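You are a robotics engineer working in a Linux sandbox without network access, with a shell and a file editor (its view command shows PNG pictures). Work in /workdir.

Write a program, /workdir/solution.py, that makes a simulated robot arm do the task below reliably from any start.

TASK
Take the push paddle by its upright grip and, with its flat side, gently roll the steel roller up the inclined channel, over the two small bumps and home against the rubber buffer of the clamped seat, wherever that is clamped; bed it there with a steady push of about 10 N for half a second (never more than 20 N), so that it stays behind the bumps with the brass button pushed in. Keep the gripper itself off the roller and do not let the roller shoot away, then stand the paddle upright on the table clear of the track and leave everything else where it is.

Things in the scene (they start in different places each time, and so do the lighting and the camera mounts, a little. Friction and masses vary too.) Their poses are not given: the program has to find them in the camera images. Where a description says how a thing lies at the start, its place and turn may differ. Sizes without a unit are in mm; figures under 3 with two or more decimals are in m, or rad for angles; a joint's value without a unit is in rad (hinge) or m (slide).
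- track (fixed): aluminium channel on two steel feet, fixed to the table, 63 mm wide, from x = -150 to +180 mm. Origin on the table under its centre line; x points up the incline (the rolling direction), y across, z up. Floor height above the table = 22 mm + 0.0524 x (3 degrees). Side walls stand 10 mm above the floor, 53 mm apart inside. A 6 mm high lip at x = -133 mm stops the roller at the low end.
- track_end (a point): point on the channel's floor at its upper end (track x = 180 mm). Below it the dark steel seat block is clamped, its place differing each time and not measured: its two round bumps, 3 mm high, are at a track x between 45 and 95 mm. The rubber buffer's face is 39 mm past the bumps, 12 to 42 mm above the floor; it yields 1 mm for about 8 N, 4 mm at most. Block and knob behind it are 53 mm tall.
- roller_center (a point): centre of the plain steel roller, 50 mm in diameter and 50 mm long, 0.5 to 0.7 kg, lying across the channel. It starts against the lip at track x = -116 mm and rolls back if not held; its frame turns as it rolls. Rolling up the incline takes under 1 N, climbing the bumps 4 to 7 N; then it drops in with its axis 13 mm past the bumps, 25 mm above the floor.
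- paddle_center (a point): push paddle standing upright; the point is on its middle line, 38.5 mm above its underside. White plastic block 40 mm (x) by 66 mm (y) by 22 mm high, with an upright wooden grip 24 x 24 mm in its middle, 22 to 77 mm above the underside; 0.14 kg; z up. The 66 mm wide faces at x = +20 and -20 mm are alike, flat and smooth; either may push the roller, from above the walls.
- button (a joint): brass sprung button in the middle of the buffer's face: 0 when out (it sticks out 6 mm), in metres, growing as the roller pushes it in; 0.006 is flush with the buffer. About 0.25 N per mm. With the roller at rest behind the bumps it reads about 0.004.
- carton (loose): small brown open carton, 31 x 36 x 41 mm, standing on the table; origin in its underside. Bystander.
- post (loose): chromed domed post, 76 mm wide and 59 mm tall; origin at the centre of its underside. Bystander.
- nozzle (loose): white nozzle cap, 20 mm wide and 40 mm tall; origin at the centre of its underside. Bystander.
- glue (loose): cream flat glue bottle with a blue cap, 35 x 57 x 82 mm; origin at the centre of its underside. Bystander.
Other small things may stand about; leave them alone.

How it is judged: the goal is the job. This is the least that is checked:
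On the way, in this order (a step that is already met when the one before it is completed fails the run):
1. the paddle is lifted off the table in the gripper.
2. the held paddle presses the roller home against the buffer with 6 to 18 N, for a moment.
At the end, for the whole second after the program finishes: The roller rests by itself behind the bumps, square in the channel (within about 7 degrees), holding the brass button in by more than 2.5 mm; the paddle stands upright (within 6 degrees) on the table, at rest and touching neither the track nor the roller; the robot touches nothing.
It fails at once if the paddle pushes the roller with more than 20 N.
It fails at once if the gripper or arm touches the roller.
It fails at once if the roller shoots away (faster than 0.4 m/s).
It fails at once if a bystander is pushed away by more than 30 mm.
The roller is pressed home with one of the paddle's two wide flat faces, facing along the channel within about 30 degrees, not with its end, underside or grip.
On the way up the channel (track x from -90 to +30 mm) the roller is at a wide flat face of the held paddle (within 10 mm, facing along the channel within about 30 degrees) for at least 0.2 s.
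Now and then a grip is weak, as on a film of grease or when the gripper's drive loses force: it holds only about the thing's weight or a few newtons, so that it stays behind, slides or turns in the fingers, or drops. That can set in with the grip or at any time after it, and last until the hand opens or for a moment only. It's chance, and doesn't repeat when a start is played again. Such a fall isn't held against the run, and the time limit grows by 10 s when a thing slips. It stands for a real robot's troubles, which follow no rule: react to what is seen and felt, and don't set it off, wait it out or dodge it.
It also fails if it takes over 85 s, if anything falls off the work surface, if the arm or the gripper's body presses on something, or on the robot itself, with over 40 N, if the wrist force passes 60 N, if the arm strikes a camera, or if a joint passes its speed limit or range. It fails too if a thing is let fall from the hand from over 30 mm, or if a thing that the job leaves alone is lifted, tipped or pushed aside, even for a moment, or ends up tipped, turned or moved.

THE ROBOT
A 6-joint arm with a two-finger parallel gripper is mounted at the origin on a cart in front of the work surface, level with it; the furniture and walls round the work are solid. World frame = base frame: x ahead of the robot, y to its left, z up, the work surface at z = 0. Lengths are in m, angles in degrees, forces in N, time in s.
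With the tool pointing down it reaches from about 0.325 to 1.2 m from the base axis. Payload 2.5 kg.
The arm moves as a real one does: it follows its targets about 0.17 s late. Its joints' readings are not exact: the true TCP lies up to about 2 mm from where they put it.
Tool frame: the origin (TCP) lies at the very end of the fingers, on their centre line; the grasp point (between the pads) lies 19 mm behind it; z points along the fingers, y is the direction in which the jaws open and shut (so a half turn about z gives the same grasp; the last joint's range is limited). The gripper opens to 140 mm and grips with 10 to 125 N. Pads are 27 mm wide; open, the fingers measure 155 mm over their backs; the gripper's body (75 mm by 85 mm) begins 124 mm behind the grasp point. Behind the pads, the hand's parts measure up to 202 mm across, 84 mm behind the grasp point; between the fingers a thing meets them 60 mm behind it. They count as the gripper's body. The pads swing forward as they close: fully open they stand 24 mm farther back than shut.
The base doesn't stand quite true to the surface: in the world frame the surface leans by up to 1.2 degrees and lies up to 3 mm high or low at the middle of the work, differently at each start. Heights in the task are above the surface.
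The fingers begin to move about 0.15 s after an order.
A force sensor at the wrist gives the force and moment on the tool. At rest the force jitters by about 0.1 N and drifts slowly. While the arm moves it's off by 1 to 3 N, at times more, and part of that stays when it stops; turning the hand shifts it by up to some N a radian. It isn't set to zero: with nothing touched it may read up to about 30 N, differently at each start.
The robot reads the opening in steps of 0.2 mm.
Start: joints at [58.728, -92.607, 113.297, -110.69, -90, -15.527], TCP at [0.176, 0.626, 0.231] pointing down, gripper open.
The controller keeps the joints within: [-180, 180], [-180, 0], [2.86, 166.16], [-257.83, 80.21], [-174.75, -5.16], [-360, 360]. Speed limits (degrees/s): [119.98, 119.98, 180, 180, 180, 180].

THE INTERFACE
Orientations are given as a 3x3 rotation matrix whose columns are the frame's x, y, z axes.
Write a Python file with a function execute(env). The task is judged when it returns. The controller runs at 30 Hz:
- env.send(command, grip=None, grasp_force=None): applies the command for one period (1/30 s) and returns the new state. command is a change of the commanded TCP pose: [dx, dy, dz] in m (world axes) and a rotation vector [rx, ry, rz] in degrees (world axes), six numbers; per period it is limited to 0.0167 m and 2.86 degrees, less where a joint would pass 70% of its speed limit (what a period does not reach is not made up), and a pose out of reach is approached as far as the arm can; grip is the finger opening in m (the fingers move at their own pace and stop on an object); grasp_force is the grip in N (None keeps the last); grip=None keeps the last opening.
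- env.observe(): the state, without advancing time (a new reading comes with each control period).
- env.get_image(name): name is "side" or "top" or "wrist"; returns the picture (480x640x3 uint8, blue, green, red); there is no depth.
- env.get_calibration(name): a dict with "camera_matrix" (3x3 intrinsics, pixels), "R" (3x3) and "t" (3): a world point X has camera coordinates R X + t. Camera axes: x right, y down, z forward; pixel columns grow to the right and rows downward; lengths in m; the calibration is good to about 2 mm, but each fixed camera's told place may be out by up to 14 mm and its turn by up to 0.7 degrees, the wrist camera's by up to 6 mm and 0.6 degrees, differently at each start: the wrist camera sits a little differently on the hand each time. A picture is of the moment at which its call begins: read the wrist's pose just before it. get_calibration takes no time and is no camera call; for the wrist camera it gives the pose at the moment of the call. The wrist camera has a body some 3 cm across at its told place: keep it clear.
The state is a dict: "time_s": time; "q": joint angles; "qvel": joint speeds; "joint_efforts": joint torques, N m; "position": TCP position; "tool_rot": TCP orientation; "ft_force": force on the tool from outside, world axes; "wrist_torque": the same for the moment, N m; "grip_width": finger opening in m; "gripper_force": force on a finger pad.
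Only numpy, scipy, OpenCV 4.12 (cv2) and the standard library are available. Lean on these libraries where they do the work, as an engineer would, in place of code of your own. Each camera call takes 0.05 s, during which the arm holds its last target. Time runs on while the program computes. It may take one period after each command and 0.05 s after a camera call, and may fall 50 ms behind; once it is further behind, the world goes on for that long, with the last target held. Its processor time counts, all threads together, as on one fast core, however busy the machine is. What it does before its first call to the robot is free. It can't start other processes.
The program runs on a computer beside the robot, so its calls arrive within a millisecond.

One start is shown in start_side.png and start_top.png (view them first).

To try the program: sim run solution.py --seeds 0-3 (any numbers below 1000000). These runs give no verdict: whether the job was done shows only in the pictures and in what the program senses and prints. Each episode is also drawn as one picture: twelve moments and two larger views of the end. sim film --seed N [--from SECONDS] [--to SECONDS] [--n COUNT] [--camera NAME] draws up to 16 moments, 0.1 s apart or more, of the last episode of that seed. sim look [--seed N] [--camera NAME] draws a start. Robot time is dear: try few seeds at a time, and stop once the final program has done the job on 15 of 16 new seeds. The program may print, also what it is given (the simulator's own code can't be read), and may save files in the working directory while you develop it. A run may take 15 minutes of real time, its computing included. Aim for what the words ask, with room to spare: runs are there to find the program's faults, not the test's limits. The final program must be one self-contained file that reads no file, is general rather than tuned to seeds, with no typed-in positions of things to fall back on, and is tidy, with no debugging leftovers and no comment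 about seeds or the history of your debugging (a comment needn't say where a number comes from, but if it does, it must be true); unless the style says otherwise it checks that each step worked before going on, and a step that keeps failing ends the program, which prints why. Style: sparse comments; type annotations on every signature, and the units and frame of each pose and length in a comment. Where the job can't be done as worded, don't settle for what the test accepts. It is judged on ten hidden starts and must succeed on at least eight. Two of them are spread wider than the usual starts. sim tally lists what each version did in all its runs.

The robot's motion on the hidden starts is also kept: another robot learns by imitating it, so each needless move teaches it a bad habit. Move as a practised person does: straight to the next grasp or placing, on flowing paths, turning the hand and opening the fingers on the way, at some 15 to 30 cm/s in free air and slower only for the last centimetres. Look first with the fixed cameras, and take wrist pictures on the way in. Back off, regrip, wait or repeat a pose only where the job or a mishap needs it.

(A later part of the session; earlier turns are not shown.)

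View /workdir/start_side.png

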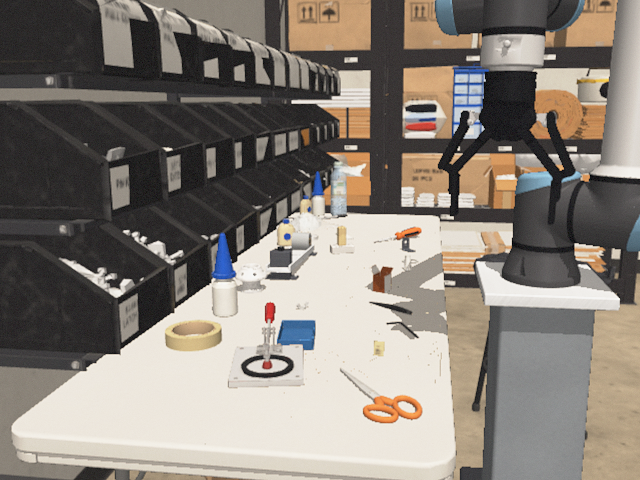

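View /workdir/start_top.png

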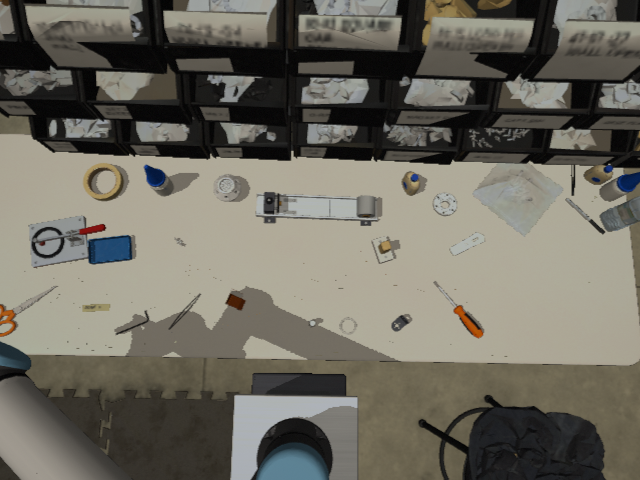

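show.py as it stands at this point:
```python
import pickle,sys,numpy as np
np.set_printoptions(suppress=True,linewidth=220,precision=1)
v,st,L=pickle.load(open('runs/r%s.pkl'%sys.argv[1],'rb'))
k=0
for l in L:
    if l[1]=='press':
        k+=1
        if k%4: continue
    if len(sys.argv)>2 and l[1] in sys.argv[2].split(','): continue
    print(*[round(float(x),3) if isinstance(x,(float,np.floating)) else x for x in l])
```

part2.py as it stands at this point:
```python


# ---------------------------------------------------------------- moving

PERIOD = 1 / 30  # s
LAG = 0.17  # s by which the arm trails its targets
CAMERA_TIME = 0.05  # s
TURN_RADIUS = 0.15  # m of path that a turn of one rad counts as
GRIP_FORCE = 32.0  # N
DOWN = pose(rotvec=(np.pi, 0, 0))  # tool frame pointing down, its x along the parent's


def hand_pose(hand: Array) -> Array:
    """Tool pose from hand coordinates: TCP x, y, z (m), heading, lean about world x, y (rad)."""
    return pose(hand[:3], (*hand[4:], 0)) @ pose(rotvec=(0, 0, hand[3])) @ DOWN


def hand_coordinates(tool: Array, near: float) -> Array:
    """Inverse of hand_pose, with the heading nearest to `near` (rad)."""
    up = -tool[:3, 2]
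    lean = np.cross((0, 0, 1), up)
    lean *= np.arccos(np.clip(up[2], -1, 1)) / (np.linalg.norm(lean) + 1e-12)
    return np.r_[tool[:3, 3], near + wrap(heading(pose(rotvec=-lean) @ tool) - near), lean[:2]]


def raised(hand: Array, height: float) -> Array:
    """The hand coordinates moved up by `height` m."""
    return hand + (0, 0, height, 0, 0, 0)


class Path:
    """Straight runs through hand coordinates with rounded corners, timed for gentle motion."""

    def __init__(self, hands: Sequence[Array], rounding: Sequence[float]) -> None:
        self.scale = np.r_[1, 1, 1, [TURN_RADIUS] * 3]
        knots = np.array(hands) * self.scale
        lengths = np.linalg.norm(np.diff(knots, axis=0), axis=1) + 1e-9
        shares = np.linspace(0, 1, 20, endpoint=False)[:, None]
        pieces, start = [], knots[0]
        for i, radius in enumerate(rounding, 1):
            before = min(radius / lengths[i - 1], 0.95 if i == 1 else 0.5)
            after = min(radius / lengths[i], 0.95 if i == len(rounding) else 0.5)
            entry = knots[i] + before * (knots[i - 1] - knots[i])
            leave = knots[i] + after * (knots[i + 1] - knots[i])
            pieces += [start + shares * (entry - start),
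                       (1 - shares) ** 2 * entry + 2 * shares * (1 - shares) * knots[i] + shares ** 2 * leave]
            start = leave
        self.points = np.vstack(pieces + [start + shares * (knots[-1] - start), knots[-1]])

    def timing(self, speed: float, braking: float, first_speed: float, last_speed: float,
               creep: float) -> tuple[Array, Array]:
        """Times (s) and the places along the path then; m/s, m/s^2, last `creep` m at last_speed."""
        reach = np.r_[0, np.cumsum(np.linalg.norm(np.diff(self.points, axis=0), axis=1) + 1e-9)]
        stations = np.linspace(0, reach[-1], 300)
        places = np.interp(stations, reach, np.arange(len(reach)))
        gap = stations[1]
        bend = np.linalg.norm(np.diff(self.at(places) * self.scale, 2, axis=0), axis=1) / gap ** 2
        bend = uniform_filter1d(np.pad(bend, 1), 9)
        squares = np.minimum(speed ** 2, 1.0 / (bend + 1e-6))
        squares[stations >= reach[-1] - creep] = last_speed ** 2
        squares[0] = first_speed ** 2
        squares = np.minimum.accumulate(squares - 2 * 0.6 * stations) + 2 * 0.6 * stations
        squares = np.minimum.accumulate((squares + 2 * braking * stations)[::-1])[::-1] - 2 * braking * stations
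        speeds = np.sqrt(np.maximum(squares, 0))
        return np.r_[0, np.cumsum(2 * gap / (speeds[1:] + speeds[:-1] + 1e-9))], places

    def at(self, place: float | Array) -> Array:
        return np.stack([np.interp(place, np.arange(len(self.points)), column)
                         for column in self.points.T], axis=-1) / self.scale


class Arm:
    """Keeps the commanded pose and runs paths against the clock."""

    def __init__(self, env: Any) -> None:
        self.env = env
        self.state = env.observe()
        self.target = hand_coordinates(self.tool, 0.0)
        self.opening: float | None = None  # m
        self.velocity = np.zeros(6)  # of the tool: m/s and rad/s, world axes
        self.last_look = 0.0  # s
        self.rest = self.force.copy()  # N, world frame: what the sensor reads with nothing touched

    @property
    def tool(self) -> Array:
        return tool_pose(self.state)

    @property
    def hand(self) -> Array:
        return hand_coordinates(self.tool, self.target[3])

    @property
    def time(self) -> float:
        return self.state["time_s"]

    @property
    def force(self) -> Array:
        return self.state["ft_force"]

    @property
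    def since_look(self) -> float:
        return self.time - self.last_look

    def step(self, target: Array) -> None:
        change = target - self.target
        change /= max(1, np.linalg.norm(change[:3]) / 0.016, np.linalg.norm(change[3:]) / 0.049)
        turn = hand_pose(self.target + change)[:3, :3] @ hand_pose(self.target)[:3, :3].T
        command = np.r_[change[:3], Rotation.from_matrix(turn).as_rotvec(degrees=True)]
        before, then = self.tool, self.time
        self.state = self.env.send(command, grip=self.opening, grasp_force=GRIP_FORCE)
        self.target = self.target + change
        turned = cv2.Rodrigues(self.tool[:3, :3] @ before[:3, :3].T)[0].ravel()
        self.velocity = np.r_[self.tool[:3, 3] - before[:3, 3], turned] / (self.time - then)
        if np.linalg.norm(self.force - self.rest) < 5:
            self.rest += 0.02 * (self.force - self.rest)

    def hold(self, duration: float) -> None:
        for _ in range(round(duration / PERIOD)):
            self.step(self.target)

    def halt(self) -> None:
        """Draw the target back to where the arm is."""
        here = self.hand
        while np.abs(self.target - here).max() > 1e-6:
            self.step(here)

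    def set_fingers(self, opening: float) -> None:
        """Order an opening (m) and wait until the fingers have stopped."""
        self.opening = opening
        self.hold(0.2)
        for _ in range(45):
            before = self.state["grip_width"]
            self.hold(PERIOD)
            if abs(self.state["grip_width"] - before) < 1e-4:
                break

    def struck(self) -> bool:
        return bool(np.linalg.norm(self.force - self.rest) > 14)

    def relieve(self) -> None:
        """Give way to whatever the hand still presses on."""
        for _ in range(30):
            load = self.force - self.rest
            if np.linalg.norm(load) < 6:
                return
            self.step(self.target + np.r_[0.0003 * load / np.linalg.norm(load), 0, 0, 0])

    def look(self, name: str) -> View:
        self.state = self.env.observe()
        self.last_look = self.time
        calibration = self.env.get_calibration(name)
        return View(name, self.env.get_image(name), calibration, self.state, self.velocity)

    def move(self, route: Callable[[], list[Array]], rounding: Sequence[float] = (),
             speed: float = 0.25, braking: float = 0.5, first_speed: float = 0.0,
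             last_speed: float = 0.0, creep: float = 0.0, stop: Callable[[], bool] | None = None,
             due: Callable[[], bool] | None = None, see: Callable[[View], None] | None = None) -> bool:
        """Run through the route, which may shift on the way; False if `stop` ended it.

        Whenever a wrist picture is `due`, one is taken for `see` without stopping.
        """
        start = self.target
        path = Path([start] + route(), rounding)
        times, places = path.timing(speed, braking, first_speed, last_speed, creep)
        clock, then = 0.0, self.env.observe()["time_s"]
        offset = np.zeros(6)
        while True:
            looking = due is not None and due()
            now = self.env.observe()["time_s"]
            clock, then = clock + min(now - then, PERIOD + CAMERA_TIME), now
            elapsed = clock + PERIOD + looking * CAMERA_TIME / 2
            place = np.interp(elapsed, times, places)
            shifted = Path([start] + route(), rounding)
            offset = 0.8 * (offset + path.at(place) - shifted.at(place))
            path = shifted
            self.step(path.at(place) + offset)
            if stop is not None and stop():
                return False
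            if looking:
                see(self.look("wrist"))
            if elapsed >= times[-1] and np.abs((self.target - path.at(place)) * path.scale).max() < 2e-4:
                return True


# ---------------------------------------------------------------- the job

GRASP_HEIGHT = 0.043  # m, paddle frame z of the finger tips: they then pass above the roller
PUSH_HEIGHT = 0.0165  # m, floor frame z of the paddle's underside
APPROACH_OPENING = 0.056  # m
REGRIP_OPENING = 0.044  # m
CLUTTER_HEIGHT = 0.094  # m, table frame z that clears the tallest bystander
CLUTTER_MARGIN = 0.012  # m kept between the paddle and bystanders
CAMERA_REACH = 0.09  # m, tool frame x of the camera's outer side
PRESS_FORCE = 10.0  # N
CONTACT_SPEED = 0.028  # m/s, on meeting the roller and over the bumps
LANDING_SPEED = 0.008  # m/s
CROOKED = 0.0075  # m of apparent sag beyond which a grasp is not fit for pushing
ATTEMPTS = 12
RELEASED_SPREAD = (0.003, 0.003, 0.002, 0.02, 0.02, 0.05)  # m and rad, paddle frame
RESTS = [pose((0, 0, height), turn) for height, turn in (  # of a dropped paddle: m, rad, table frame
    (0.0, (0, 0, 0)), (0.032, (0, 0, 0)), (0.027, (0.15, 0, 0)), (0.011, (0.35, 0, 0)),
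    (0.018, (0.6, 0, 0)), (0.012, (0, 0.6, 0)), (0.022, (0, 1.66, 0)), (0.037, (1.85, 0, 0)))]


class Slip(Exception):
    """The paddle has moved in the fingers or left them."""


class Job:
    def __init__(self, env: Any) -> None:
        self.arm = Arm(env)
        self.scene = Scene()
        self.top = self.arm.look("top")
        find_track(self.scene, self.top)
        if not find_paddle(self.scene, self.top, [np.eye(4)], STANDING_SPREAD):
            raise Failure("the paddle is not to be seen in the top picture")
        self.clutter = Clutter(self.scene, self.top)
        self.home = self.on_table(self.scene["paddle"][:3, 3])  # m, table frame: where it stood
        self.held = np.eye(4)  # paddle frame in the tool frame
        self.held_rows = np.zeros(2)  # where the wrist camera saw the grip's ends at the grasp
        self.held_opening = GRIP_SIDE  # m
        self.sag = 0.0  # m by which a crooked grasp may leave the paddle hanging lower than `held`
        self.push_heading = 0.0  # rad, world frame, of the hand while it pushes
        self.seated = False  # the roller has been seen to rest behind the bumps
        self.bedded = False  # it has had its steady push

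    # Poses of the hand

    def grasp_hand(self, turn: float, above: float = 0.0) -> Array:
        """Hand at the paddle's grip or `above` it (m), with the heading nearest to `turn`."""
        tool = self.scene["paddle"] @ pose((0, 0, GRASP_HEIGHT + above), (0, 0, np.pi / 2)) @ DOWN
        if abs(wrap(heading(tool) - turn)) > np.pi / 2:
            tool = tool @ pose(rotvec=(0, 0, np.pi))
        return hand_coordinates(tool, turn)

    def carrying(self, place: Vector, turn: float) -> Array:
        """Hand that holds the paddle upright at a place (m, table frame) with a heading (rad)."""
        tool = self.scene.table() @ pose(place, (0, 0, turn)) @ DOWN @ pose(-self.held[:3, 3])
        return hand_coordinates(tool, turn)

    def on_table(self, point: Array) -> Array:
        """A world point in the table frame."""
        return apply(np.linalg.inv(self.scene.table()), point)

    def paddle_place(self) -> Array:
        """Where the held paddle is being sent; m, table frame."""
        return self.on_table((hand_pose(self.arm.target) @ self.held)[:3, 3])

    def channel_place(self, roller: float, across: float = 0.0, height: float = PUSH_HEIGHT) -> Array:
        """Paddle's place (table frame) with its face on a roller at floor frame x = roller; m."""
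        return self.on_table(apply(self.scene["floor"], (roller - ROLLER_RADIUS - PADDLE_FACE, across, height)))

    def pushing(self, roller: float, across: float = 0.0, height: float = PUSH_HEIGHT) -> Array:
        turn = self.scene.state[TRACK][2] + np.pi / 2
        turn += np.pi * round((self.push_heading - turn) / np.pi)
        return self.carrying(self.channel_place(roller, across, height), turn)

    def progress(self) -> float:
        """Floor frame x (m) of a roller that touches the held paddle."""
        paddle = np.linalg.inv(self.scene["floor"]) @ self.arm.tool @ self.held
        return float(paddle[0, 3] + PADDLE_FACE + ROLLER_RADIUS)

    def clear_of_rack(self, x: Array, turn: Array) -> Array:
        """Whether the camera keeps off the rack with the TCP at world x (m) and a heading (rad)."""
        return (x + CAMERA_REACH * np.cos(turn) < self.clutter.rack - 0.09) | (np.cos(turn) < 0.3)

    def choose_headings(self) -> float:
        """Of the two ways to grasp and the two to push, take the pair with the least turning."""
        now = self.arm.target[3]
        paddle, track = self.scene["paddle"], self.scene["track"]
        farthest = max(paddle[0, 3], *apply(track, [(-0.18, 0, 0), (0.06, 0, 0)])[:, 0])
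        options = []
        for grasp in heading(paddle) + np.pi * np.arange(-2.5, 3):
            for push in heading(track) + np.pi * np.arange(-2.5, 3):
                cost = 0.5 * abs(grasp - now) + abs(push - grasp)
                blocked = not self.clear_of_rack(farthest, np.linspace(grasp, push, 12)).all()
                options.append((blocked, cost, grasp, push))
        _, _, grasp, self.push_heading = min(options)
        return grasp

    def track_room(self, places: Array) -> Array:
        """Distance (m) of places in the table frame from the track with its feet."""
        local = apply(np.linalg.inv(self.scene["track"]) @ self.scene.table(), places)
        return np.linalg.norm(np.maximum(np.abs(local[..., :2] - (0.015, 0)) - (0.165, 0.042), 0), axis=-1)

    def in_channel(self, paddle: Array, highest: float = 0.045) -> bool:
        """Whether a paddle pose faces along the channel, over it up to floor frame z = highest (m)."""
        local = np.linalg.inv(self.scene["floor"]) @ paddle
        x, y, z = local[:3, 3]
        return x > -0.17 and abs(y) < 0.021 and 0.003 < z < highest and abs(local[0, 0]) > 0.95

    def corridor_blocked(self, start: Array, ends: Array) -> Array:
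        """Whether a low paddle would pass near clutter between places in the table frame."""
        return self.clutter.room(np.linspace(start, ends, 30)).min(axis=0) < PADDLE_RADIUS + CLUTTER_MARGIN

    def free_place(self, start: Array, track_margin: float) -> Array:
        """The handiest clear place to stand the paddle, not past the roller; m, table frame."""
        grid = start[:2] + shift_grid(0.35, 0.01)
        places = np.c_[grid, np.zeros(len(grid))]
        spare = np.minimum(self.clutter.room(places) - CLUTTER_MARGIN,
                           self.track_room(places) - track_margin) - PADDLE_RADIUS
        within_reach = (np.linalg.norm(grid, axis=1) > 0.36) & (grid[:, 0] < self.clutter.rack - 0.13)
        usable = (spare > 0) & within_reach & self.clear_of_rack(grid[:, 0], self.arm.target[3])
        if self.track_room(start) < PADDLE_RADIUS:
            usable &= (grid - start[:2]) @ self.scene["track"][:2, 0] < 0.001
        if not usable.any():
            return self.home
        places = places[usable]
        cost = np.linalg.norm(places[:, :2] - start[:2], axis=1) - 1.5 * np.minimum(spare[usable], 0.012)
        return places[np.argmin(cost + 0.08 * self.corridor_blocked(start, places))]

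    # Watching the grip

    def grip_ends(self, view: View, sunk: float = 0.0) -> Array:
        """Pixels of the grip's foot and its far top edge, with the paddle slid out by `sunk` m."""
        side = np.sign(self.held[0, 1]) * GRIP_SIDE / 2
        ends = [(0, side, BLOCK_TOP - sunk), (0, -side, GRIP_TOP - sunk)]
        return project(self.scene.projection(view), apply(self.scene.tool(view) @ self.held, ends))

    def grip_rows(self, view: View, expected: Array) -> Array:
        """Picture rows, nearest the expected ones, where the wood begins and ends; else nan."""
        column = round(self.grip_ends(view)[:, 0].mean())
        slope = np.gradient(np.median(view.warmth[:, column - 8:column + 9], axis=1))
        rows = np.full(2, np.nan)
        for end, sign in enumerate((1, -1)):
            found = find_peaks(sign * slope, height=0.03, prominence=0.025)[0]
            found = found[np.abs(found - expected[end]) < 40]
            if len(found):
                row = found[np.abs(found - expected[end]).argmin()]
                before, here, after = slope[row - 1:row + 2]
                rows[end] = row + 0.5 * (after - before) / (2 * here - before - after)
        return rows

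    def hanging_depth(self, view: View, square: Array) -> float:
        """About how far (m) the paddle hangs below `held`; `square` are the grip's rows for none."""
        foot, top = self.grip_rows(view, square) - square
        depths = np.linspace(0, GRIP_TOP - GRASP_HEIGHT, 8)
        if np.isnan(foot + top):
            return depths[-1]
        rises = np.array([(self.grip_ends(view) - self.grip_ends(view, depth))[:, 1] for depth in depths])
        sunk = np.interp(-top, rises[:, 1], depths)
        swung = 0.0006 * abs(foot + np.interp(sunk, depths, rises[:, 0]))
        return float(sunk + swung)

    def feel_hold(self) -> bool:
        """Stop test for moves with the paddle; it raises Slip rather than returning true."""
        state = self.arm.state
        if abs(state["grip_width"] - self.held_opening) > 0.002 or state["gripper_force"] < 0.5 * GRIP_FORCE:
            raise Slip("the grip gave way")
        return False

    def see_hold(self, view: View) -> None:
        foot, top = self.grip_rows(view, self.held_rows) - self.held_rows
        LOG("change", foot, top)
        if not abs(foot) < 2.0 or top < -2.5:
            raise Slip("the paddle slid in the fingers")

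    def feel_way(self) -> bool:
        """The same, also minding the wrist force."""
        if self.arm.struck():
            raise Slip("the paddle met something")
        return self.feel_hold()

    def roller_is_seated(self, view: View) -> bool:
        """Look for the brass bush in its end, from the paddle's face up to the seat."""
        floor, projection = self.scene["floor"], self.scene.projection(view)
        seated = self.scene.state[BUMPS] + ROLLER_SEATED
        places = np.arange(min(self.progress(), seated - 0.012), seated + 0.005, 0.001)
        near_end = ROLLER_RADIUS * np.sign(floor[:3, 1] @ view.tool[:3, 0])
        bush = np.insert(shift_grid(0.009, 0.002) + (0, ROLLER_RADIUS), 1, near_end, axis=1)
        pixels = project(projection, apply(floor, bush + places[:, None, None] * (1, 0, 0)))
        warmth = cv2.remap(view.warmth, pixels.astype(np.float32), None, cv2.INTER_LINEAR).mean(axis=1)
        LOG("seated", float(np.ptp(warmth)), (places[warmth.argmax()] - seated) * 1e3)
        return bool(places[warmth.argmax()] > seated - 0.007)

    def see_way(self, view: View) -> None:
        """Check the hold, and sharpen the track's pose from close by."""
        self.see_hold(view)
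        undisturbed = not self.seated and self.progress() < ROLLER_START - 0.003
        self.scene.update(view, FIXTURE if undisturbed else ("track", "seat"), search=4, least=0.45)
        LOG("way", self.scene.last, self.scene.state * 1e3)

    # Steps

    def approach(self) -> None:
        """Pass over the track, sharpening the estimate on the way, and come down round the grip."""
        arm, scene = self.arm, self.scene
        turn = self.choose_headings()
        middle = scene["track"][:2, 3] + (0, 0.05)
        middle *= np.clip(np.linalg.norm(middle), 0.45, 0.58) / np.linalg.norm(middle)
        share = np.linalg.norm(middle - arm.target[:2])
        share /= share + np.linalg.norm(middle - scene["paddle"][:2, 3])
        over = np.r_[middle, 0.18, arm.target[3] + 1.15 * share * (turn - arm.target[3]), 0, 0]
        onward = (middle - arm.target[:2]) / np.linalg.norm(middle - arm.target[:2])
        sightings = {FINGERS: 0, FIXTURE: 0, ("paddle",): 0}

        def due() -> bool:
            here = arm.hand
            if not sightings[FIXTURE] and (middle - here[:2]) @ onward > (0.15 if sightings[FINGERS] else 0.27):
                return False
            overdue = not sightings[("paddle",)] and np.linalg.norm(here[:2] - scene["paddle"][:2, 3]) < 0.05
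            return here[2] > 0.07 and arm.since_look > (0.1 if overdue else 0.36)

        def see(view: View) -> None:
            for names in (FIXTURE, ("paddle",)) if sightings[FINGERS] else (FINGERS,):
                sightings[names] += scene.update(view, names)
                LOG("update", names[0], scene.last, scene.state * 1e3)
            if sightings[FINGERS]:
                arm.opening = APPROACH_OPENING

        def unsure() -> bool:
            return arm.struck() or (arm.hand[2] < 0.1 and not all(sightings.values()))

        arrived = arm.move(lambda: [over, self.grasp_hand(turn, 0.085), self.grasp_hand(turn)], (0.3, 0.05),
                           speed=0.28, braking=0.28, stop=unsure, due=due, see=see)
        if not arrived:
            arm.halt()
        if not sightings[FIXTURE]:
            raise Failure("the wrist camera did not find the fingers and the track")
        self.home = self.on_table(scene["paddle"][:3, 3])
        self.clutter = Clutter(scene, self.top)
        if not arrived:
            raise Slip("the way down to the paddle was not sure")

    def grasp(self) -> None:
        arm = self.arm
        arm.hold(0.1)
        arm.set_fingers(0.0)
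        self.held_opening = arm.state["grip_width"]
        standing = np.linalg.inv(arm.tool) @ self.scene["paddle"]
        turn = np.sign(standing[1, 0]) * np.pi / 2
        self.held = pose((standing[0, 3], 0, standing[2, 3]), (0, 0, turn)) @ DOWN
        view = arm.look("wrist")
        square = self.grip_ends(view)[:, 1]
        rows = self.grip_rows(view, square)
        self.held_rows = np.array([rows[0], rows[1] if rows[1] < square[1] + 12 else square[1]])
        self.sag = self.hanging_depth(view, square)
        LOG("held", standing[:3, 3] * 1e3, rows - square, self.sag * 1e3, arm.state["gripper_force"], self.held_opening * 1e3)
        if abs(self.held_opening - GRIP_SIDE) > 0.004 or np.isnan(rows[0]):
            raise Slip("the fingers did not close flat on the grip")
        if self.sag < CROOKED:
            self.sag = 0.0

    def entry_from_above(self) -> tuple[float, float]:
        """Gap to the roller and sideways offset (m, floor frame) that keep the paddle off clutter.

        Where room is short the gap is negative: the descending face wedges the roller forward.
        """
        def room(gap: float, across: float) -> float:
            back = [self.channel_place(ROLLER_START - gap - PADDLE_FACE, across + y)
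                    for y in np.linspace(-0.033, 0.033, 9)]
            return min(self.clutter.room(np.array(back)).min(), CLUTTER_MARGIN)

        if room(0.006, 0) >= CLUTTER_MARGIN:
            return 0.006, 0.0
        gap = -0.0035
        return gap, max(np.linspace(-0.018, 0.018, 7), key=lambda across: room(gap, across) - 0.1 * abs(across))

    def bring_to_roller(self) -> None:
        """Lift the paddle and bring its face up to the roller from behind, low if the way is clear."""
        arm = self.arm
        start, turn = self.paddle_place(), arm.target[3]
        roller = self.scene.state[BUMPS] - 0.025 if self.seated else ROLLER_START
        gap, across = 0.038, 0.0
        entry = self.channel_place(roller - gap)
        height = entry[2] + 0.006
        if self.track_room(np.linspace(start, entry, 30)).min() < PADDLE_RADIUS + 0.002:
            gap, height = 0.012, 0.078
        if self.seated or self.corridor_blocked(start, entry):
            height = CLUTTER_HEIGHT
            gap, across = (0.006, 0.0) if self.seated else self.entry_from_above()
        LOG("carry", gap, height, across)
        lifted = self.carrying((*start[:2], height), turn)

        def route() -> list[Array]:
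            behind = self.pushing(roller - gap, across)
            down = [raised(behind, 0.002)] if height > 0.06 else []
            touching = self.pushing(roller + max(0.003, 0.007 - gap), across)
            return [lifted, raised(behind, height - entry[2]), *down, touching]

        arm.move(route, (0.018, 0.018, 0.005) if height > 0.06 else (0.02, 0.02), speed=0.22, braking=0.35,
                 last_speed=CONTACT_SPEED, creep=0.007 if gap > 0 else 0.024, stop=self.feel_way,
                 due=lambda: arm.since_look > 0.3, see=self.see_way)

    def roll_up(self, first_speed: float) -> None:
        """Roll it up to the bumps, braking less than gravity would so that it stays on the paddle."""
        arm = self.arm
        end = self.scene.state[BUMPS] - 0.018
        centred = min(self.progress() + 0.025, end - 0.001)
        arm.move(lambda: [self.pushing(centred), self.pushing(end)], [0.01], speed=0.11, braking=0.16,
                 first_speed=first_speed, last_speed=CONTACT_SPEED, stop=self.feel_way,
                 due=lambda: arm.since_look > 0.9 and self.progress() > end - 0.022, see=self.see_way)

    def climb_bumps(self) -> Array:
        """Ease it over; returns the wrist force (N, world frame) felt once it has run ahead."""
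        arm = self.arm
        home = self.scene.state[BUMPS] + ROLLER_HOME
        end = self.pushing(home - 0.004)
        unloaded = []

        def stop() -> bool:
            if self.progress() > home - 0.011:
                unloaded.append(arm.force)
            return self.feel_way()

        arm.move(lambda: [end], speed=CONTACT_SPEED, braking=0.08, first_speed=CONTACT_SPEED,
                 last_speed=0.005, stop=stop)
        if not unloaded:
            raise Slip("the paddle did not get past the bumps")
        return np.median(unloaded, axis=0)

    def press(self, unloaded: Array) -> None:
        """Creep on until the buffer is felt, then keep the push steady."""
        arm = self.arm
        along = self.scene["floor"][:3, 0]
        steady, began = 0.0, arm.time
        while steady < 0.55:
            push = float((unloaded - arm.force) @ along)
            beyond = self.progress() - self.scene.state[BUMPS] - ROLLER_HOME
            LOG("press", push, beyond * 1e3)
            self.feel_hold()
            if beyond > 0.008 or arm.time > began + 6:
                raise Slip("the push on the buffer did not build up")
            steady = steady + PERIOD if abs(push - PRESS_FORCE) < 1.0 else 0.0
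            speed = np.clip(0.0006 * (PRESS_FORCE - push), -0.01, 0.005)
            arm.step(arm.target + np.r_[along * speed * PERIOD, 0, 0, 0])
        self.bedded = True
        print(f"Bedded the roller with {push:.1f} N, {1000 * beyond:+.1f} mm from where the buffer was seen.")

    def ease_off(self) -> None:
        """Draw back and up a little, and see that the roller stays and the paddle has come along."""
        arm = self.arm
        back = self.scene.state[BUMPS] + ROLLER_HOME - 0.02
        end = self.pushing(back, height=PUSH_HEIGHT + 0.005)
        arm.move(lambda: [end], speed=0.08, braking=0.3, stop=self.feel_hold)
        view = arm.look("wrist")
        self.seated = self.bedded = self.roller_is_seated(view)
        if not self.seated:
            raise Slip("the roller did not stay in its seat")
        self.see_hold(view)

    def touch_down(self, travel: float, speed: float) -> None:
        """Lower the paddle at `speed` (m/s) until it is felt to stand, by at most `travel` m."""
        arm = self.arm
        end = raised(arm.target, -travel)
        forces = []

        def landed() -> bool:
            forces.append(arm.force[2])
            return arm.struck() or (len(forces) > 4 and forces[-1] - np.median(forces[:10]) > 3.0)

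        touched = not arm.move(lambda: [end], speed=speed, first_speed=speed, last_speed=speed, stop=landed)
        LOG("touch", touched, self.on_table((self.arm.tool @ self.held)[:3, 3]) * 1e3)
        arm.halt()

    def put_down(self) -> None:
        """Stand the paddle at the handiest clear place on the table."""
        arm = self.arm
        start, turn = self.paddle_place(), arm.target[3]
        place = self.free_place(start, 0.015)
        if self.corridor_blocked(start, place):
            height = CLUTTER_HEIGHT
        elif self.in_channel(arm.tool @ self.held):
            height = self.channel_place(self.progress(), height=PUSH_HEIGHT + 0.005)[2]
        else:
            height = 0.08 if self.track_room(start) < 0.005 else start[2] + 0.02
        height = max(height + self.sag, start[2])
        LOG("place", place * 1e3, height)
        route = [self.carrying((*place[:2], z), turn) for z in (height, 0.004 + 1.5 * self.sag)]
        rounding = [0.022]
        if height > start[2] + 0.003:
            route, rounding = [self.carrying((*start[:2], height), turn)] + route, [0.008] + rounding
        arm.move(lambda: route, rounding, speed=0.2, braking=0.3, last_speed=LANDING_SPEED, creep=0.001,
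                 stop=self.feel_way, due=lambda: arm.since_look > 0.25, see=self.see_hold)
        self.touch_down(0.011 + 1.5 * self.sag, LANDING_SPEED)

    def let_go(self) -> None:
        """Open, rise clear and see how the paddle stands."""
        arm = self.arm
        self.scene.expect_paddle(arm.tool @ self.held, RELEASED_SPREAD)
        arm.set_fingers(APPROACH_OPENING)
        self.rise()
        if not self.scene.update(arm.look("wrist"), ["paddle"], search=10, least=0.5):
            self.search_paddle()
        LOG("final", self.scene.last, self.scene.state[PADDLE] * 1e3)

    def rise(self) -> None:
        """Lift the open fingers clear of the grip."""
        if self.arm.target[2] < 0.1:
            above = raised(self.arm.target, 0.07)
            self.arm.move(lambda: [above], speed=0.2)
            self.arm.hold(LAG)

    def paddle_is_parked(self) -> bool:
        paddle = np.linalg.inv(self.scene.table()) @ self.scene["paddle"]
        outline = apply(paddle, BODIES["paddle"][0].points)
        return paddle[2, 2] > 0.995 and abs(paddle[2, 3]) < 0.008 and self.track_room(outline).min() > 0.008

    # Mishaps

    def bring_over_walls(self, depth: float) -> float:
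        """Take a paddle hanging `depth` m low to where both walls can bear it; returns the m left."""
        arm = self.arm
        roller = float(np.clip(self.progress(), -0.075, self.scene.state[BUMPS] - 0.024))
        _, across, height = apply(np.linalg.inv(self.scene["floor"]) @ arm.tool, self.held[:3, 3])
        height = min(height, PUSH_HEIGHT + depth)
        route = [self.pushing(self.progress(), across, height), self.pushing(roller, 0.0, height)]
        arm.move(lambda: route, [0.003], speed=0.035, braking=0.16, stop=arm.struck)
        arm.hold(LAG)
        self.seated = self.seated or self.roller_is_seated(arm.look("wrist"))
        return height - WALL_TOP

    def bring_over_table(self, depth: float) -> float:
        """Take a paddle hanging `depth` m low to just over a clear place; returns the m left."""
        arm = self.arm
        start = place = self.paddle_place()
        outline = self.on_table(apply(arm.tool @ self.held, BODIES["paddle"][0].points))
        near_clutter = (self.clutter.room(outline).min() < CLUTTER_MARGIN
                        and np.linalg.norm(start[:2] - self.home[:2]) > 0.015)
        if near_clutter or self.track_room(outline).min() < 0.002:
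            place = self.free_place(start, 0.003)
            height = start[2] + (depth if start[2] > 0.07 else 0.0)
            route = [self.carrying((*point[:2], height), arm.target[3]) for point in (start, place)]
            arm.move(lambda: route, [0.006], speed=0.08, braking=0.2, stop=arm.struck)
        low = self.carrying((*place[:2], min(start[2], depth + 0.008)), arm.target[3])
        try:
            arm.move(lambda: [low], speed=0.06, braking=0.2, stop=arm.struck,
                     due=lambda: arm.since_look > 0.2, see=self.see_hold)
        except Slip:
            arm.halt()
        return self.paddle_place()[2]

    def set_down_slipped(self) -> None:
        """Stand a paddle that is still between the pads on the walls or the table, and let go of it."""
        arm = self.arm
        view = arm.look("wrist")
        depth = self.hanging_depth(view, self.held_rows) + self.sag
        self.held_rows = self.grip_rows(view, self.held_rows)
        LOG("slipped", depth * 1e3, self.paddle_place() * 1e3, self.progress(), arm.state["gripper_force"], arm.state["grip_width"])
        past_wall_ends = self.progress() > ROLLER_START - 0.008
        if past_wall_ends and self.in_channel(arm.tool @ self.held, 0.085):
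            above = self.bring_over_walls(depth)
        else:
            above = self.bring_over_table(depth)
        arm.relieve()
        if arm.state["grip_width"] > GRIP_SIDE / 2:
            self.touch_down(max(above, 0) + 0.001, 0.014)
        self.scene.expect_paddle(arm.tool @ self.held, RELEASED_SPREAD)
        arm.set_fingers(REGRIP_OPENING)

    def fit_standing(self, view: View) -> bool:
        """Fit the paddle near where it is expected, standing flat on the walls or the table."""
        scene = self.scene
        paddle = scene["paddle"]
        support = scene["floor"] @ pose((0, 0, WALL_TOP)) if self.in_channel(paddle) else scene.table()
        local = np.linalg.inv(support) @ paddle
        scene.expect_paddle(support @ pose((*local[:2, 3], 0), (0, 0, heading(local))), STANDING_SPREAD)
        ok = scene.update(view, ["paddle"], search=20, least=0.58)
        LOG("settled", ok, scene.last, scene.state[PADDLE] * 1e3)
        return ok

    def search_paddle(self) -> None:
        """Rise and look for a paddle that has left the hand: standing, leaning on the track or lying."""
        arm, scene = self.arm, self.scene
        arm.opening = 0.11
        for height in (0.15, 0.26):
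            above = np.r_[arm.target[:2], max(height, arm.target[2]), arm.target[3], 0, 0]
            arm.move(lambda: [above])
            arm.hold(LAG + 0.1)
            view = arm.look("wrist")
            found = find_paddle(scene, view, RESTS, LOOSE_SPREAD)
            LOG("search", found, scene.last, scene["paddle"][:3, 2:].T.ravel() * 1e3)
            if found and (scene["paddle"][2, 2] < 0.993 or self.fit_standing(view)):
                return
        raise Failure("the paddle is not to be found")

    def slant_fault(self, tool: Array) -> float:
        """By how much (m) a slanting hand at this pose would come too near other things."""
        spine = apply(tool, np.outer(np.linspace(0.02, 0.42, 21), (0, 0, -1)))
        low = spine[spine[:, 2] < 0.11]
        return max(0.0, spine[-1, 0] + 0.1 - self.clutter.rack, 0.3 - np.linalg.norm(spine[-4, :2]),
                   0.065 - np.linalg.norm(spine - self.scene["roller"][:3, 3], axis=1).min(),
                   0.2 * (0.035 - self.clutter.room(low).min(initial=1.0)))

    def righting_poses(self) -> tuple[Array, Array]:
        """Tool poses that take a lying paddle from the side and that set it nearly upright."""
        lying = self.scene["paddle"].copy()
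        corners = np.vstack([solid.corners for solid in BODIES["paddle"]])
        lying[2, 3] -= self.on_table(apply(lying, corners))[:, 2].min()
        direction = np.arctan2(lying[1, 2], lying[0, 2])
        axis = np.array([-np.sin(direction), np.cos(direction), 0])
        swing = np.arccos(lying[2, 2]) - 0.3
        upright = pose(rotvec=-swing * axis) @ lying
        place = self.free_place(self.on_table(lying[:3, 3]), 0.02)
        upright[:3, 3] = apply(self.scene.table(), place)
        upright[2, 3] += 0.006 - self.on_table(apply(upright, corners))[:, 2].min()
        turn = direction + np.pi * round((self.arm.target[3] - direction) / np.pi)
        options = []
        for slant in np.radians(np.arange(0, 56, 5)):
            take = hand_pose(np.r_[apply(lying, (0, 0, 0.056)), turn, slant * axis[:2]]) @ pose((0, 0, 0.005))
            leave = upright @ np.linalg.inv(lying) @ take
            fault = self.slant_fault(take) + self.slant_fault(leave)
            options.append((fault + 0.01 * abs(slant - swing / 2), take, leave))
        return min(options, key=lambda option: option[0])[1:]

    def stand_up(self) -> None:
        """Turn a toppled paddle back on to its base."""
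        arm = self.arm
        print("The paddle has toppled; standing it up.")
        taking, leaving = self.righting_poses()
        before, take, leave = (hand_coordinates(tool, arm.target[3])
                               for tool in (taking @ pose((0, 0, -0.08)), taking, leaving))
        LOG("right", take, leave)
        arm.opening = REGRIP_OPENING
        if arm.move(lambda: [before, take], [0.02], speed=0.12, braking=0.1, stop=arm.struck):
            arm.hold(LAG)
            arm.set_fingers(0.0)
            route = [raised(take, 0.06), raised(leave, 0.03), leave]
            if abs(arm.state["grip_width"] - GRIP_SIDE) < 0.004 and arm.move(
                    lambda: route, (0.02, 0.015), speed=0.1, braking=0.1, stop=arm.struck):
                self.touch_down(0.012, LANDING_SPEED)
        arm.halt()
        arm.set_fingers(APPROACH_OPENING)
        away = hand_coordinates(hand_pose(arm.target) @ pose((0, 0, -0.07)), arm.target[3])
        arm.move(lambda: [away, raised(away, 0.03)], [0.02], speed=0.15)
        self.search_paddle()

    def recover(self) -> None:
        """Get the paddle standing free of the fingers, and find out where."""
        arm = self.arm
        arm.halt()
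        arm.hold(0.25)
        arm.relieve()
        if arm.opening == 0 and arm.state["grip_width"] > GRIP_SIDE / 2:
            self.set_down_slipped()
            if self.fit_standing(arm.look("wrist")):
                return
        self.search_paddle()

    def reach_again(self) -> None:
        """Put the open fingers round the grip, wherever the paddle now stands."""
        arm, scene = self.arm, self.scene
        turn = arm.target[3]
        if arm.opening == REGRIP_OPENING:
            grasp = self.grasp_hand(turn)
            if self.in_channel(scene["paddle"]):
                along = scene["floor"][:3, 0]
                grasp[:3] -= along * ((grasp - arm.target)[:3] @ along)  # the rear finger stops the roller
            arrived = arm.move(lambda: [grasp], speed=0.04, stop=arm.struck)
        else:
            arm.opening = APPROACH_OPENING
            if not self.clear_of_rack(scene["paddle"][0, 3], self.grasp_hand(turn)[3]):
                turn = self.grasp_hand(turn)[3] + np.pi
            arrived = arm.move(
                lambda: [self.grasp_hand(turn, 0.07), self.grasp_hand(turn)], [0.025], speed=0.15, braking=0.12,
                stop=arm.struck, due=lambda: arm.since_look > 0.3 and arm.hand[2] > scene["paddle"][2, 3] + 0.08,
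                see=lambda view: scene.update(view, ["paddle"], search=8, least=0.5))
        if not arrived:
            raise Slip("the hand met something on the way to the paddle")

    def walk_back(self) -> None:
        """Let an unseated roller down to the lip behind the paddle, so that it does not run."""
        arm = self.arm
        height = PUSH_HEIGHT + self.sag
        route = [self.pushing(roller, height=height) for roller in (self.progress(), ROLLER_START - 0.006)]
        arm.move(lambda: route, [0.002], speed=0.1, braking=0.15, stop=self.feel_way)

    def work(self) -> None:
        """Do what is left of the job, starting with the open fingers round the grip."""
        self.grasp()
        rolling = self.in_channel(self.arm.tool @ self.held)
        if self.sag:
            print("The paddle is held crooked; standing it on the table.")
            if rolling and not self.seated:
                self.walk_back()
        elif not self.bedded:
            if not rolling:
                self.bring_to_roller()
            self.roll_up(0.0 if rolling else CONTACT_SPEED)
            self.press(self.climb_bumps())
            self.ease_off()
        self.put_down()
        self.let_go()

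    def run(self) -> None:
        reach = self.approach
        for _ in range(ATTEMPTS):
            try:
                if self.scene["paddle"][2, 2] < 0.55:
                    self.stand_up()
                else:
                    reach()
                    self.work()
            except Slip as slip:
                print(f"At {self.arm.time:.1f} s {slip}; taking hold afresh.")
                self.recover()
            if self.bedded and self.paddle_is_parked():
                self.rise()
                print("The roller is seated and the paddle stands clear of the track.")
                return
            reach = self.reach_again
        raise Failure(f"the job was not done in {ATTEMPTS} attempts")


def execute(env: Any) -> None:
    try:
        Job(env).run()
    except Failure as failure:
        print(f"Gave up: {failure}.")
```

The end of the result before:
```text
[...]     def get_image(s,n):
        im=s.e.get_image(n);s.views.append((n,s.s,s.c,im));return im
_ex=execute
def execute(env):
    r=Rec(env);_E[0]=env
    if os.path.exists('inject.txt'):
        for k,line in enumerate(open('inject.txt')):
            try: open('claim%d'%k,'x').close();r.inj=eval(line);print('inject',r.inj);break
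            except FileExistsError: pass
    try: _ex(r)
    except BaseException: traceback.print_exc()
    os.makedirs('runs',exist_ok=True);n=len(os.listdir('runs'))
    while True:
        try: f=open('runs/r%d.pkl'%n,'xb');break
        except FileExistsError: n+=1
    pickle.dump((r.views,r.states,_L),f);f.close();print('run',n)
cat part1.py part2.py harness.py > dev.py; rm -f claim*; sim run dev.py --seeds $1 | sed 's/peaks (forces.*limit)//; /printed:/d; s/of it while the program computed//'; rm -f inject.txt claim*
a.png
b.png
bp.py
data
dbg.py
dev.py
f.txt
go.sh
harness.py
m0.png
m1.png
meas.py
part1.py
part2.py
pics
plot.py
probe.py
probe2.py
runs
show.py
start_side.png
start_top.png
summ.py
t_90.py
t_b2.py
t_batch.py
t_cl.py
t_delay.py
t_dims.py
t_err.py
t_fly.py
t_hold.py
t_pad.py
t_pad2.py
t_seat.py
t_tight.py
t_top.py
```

```bash
cd /workdir && cp part2.py part2_righting.bak && python3 - <<'E'
s=open('part2.py').read()
a=s.index("    def search_paddle"); b=s.index("    def recover")
s=s[:a]+'''    def search_paddle(self) -> None:
        """Rise and look for a paddle that has left the hand: on the table, or else on the track."""
        arm, scene = self.arm, self.scene

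        def off_track() -> float:
            return float(self.track_room(self.on_table(scene["paddle"][:3, 3])))

        for height in (0.15, 0.26):
            above = np.r_[arm.target[:2], max(height, arm.target[2]), arm.target[3], 0, 0]
            arm.move(lambda: [above])
            arm.set_fingers(SEARCH_OPENING)
            view = arm.look("wrist")
            if find_paddle(scene, view, [np.eye(4)], STANDING_SPREAD) and off_track() > 0.008:
                LOG("search standing", scene.last, scene["paddle"][:3, 2:].T.ravel() * 1e3)
                return
            if find_paddle(scene, view, TRACK_RESTS, LOOSE_SPREAD) and off_track() < PADDLE_RADIUS:
                uprightness = scene["paddle"][2, 2]
                LOG("search leaning", scene.last, scene["paddle"][:3, 2:].T.ravel() * 1e3)
                if 0.7 < uprightness < 0.993 or (uprightness > 0.7 and self.fit_standing(view)):
                    return
        raise Failure("the paddle is not to be found standing; it may have toppled")

'''+s[b:]
a=s.index("RESTS = ["); b=s.index("\n\nclass Slip")
s=s[:a]+'''TRACK_RESTS = [pose((0, 0, height), turn) for height, turn in (  # of a dropped paddle; table frame
    (0.032, (0, 0, 0)), (0.027, (0.15, 0, 0)), (0.011, (0.35, 0, 0)),
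    (0.018, (0.6, 0, 0)), (0.012, (0, 0.6, 0)))]
'''+s[b:]
s=s.replace("REGRIP_OPENING = 0.044  # m\n","REGRIP_OPENING = 0.044  # m\nSEARCH_OPENING = 0.11  # m: the camera sees down between the fingers\n")
s=s.replace('''                if self.scene["paddle"][2, 2] < 0.55:
                    self.stand_up()
                else:
                    reach()
                    self.work()
''','''                reach()
                self.work()
''')
s=s.replace('''                lambda: [self.grasp_hand(turn, 0.07), self.grasp_hand(turn)], [0.025], speed=0.15, braking=0.12,
                stop=arm.struck, due=lambda: arm.since_look > 0.3 and arm.hand[2] > scene["paddle"][2, 3] + 0.08,
''','''                lambda: [self.grasp_hand(turn, 0.07), self.grasp_hand(turn)], [0.025],
                speed=0.15, braking=0.2, last_speed=0.03, creep=0.036, stop=arm.struck,
                due=lambda: arm.since_look > 0.3 and arm.hand[2] > scene["paddle"][2, 3] + 0.08,
''')
s=s.replace('''        if not arrived:
            raise Slip("the hand met something on the way to the paddle")
''','''        if not arrived:
            self.blocked_reaches += 1
            if self.blocked_reaches == 3:
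                arm.halt()
                arm.relieve()
                self.rise()
                raise Failure("something keeps blocking the way to the paddle")
            raise Slip("the hand met something on the way to the paddle")
''')
s=s.replace("        self.bedded = False  # it has had its steady push\n","        self.bedded = False  # it has had its steady push\n        self.blocked_reaches = 0\n")
open('part2.py','w').write(s)
E
python3 show.py 34 press,update,change,way | tail -20; python3 show.py 35 press,update,change,way | head -20; sim tally | tail -30
```

```text
5.842 held [-0.2  0.4 43.2] [ 2.1 -2. ] 4.098 31.821 23.129
5.842 carry -0.004 0.094 0.006
6.392 slipped 2.311 [ 473.9 -317.6    1.6] -0.38 9.339 0.024
6.658 touch False [ 474.  -317.7    0.9]
7.075 settled True 0.726 [ -0.2  -0.   -0.   -0.   -0.  -12.3]
7.108 INJECT ('held', 1.25, 0.5, False)
7.658 held [-0.1  0.3 43.2] [ 1.8 -2.2] 4.222 31.675 23.129
7.658 carry -0.004 0.094 0.006
17.175 seated 0.142 -0.716
17.175 place [560.5 132.8   0. ] 0.044
19.208 touch True [560.6 132.7  -0.3]
20.558 final 0.861 [-0.3  0.3 -0.3  5.2 -3.6 -4.9]
5.367 held [ 0.1 -0.2 43.2] [ 2.7 -1.5] 3.75 31.696 23.129
5.367 carry -0.004 0.094 0.018
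6.617 INJECT ('held', 1.25, 0.5, False)
7.25 slipped 34.0 [ 627.8 -202.6   94.7] -0.247 0.0 0.025
8.65 settled False 0.063 [0. 0. 0. 0. 0. 0.]
9.367 search False 0.522 [  -2.2   -7.9 1000.   661.9 -139.8   -2.3]
10.617 search True 0.897 [-943.3 -103.8 -315.4  712.3 -134.1   48.5]
10.617 right [ 0.7 -0.1  0.   3.3  0.1 -1. ] [ 0.6 -0.2  0.1  3.3 -0.1  0.6]
18.117 search True 0.902 [  14.9  -11.5  999.8  693.9 -140.8   -5.3]
18.117 settled True 0.902 [-0.6 -0.2 -0.   0.   0.  -7.8]
22.367 search True 0.933 [  -5.6  -12.8  999.9  693.2 -141.8   -5.5]
22.367 settled True 0.929 [-0.3  0.6 -0.   0.  -0.   3.1]
25.15 search True 0.934 [  -4.4  -12.4  999.9  693.1 -141.5   -5. ]
25.15 settled True 0.934 [-0.3  0.4 -0.   0.  -0.   3.3]
28.133 search True 0.944 [  -2.   -11.4  999.9  693.  -141.6   -5. ]
28.133 settled True 0.944 [-0.1  0.4 -0.   0.  -0.  -0.1]
30.983 search True 0.933 [  -4.3  -12.1  999.9  693.  -141.4   -4.6]
30.983 settled True 0.931 [-0.2  0.3 -0.   0.  -0.   2.3]
34.083 search True 0.932 [  -1.    -9.2 1000.   692.8 -141.6   -4.7]
34.083 settled True 0.93 [-0.1  0.4 -0.  -0.  -0.  -0. ]
version 1, probe.py: 1 runs, on seeds 0; peak wrist force 0 N, highest fall 0 mm, largest shift of a thing to be left alone 0 mm
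version 2, probe2.py: 1 runs, on seeds 0; peak wrist force 2 N, highest fall 0 mm, largest shift of a thing to be left alone 0 mm
version 3, dev.py: 1 runs, on seeds 0; peak wrist force 13 N, highest fall 0 mm, largest shift of a thing to be left alone 0 mm
version 4, dev.py: 4 runs, on seeds 1-4; peak wrist force 12 N, highest fall 0 mm, largest shift of a thing to be left alone 0 mm
version 5, dev.py: 6 runs, on seeds 5-10; peak wrist force 11 N, highest fall 0 mm, largest shift of a thing to be left alone 0 mm
version 6, dev.py: 6 runs, on seeds 11-16; peak wrist force 63 N, highest fall 13 mm, largest shift of a thing to be left alone 0 mm
version 7, dev.py: 4 runs, on seeds 17-20; peak wrist force 16 N, highest fall 18 mm, largest shift of a thing to be left alone 0 mm
version 8, dev.py: 4 runs, on seeds 50-51,84,186; peak wrist force 18 N, highest fall 0 mm, largest shift of a thing to be left alone 6 mm
version 9, dev.py: 3 runs, on seeds 50,84,186; peak wrist force 11 N, highest fall 0 mm, largest shift of a thing to be left alone 0 mm
version 10, dev.py: 4 runs, on seeds 23,45,52,60; peak wrist force 20 N, highest fall 73 mm, largest shift of a thing to be left alone 0 mm
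version 11, dev.py: 3 runs, on seeds 52,63,90; peak wrist force 24 N, highest fall 57 mm, largest shift of a thing to be left alone 0 mm
version 12, dev.py: 3 runs, on seeds 50,84,99; peak wrist force 63 N, highest fall 72 mm, largest shift of a thing to be left alone 35 mm
The program as it stands hasn't run.
```

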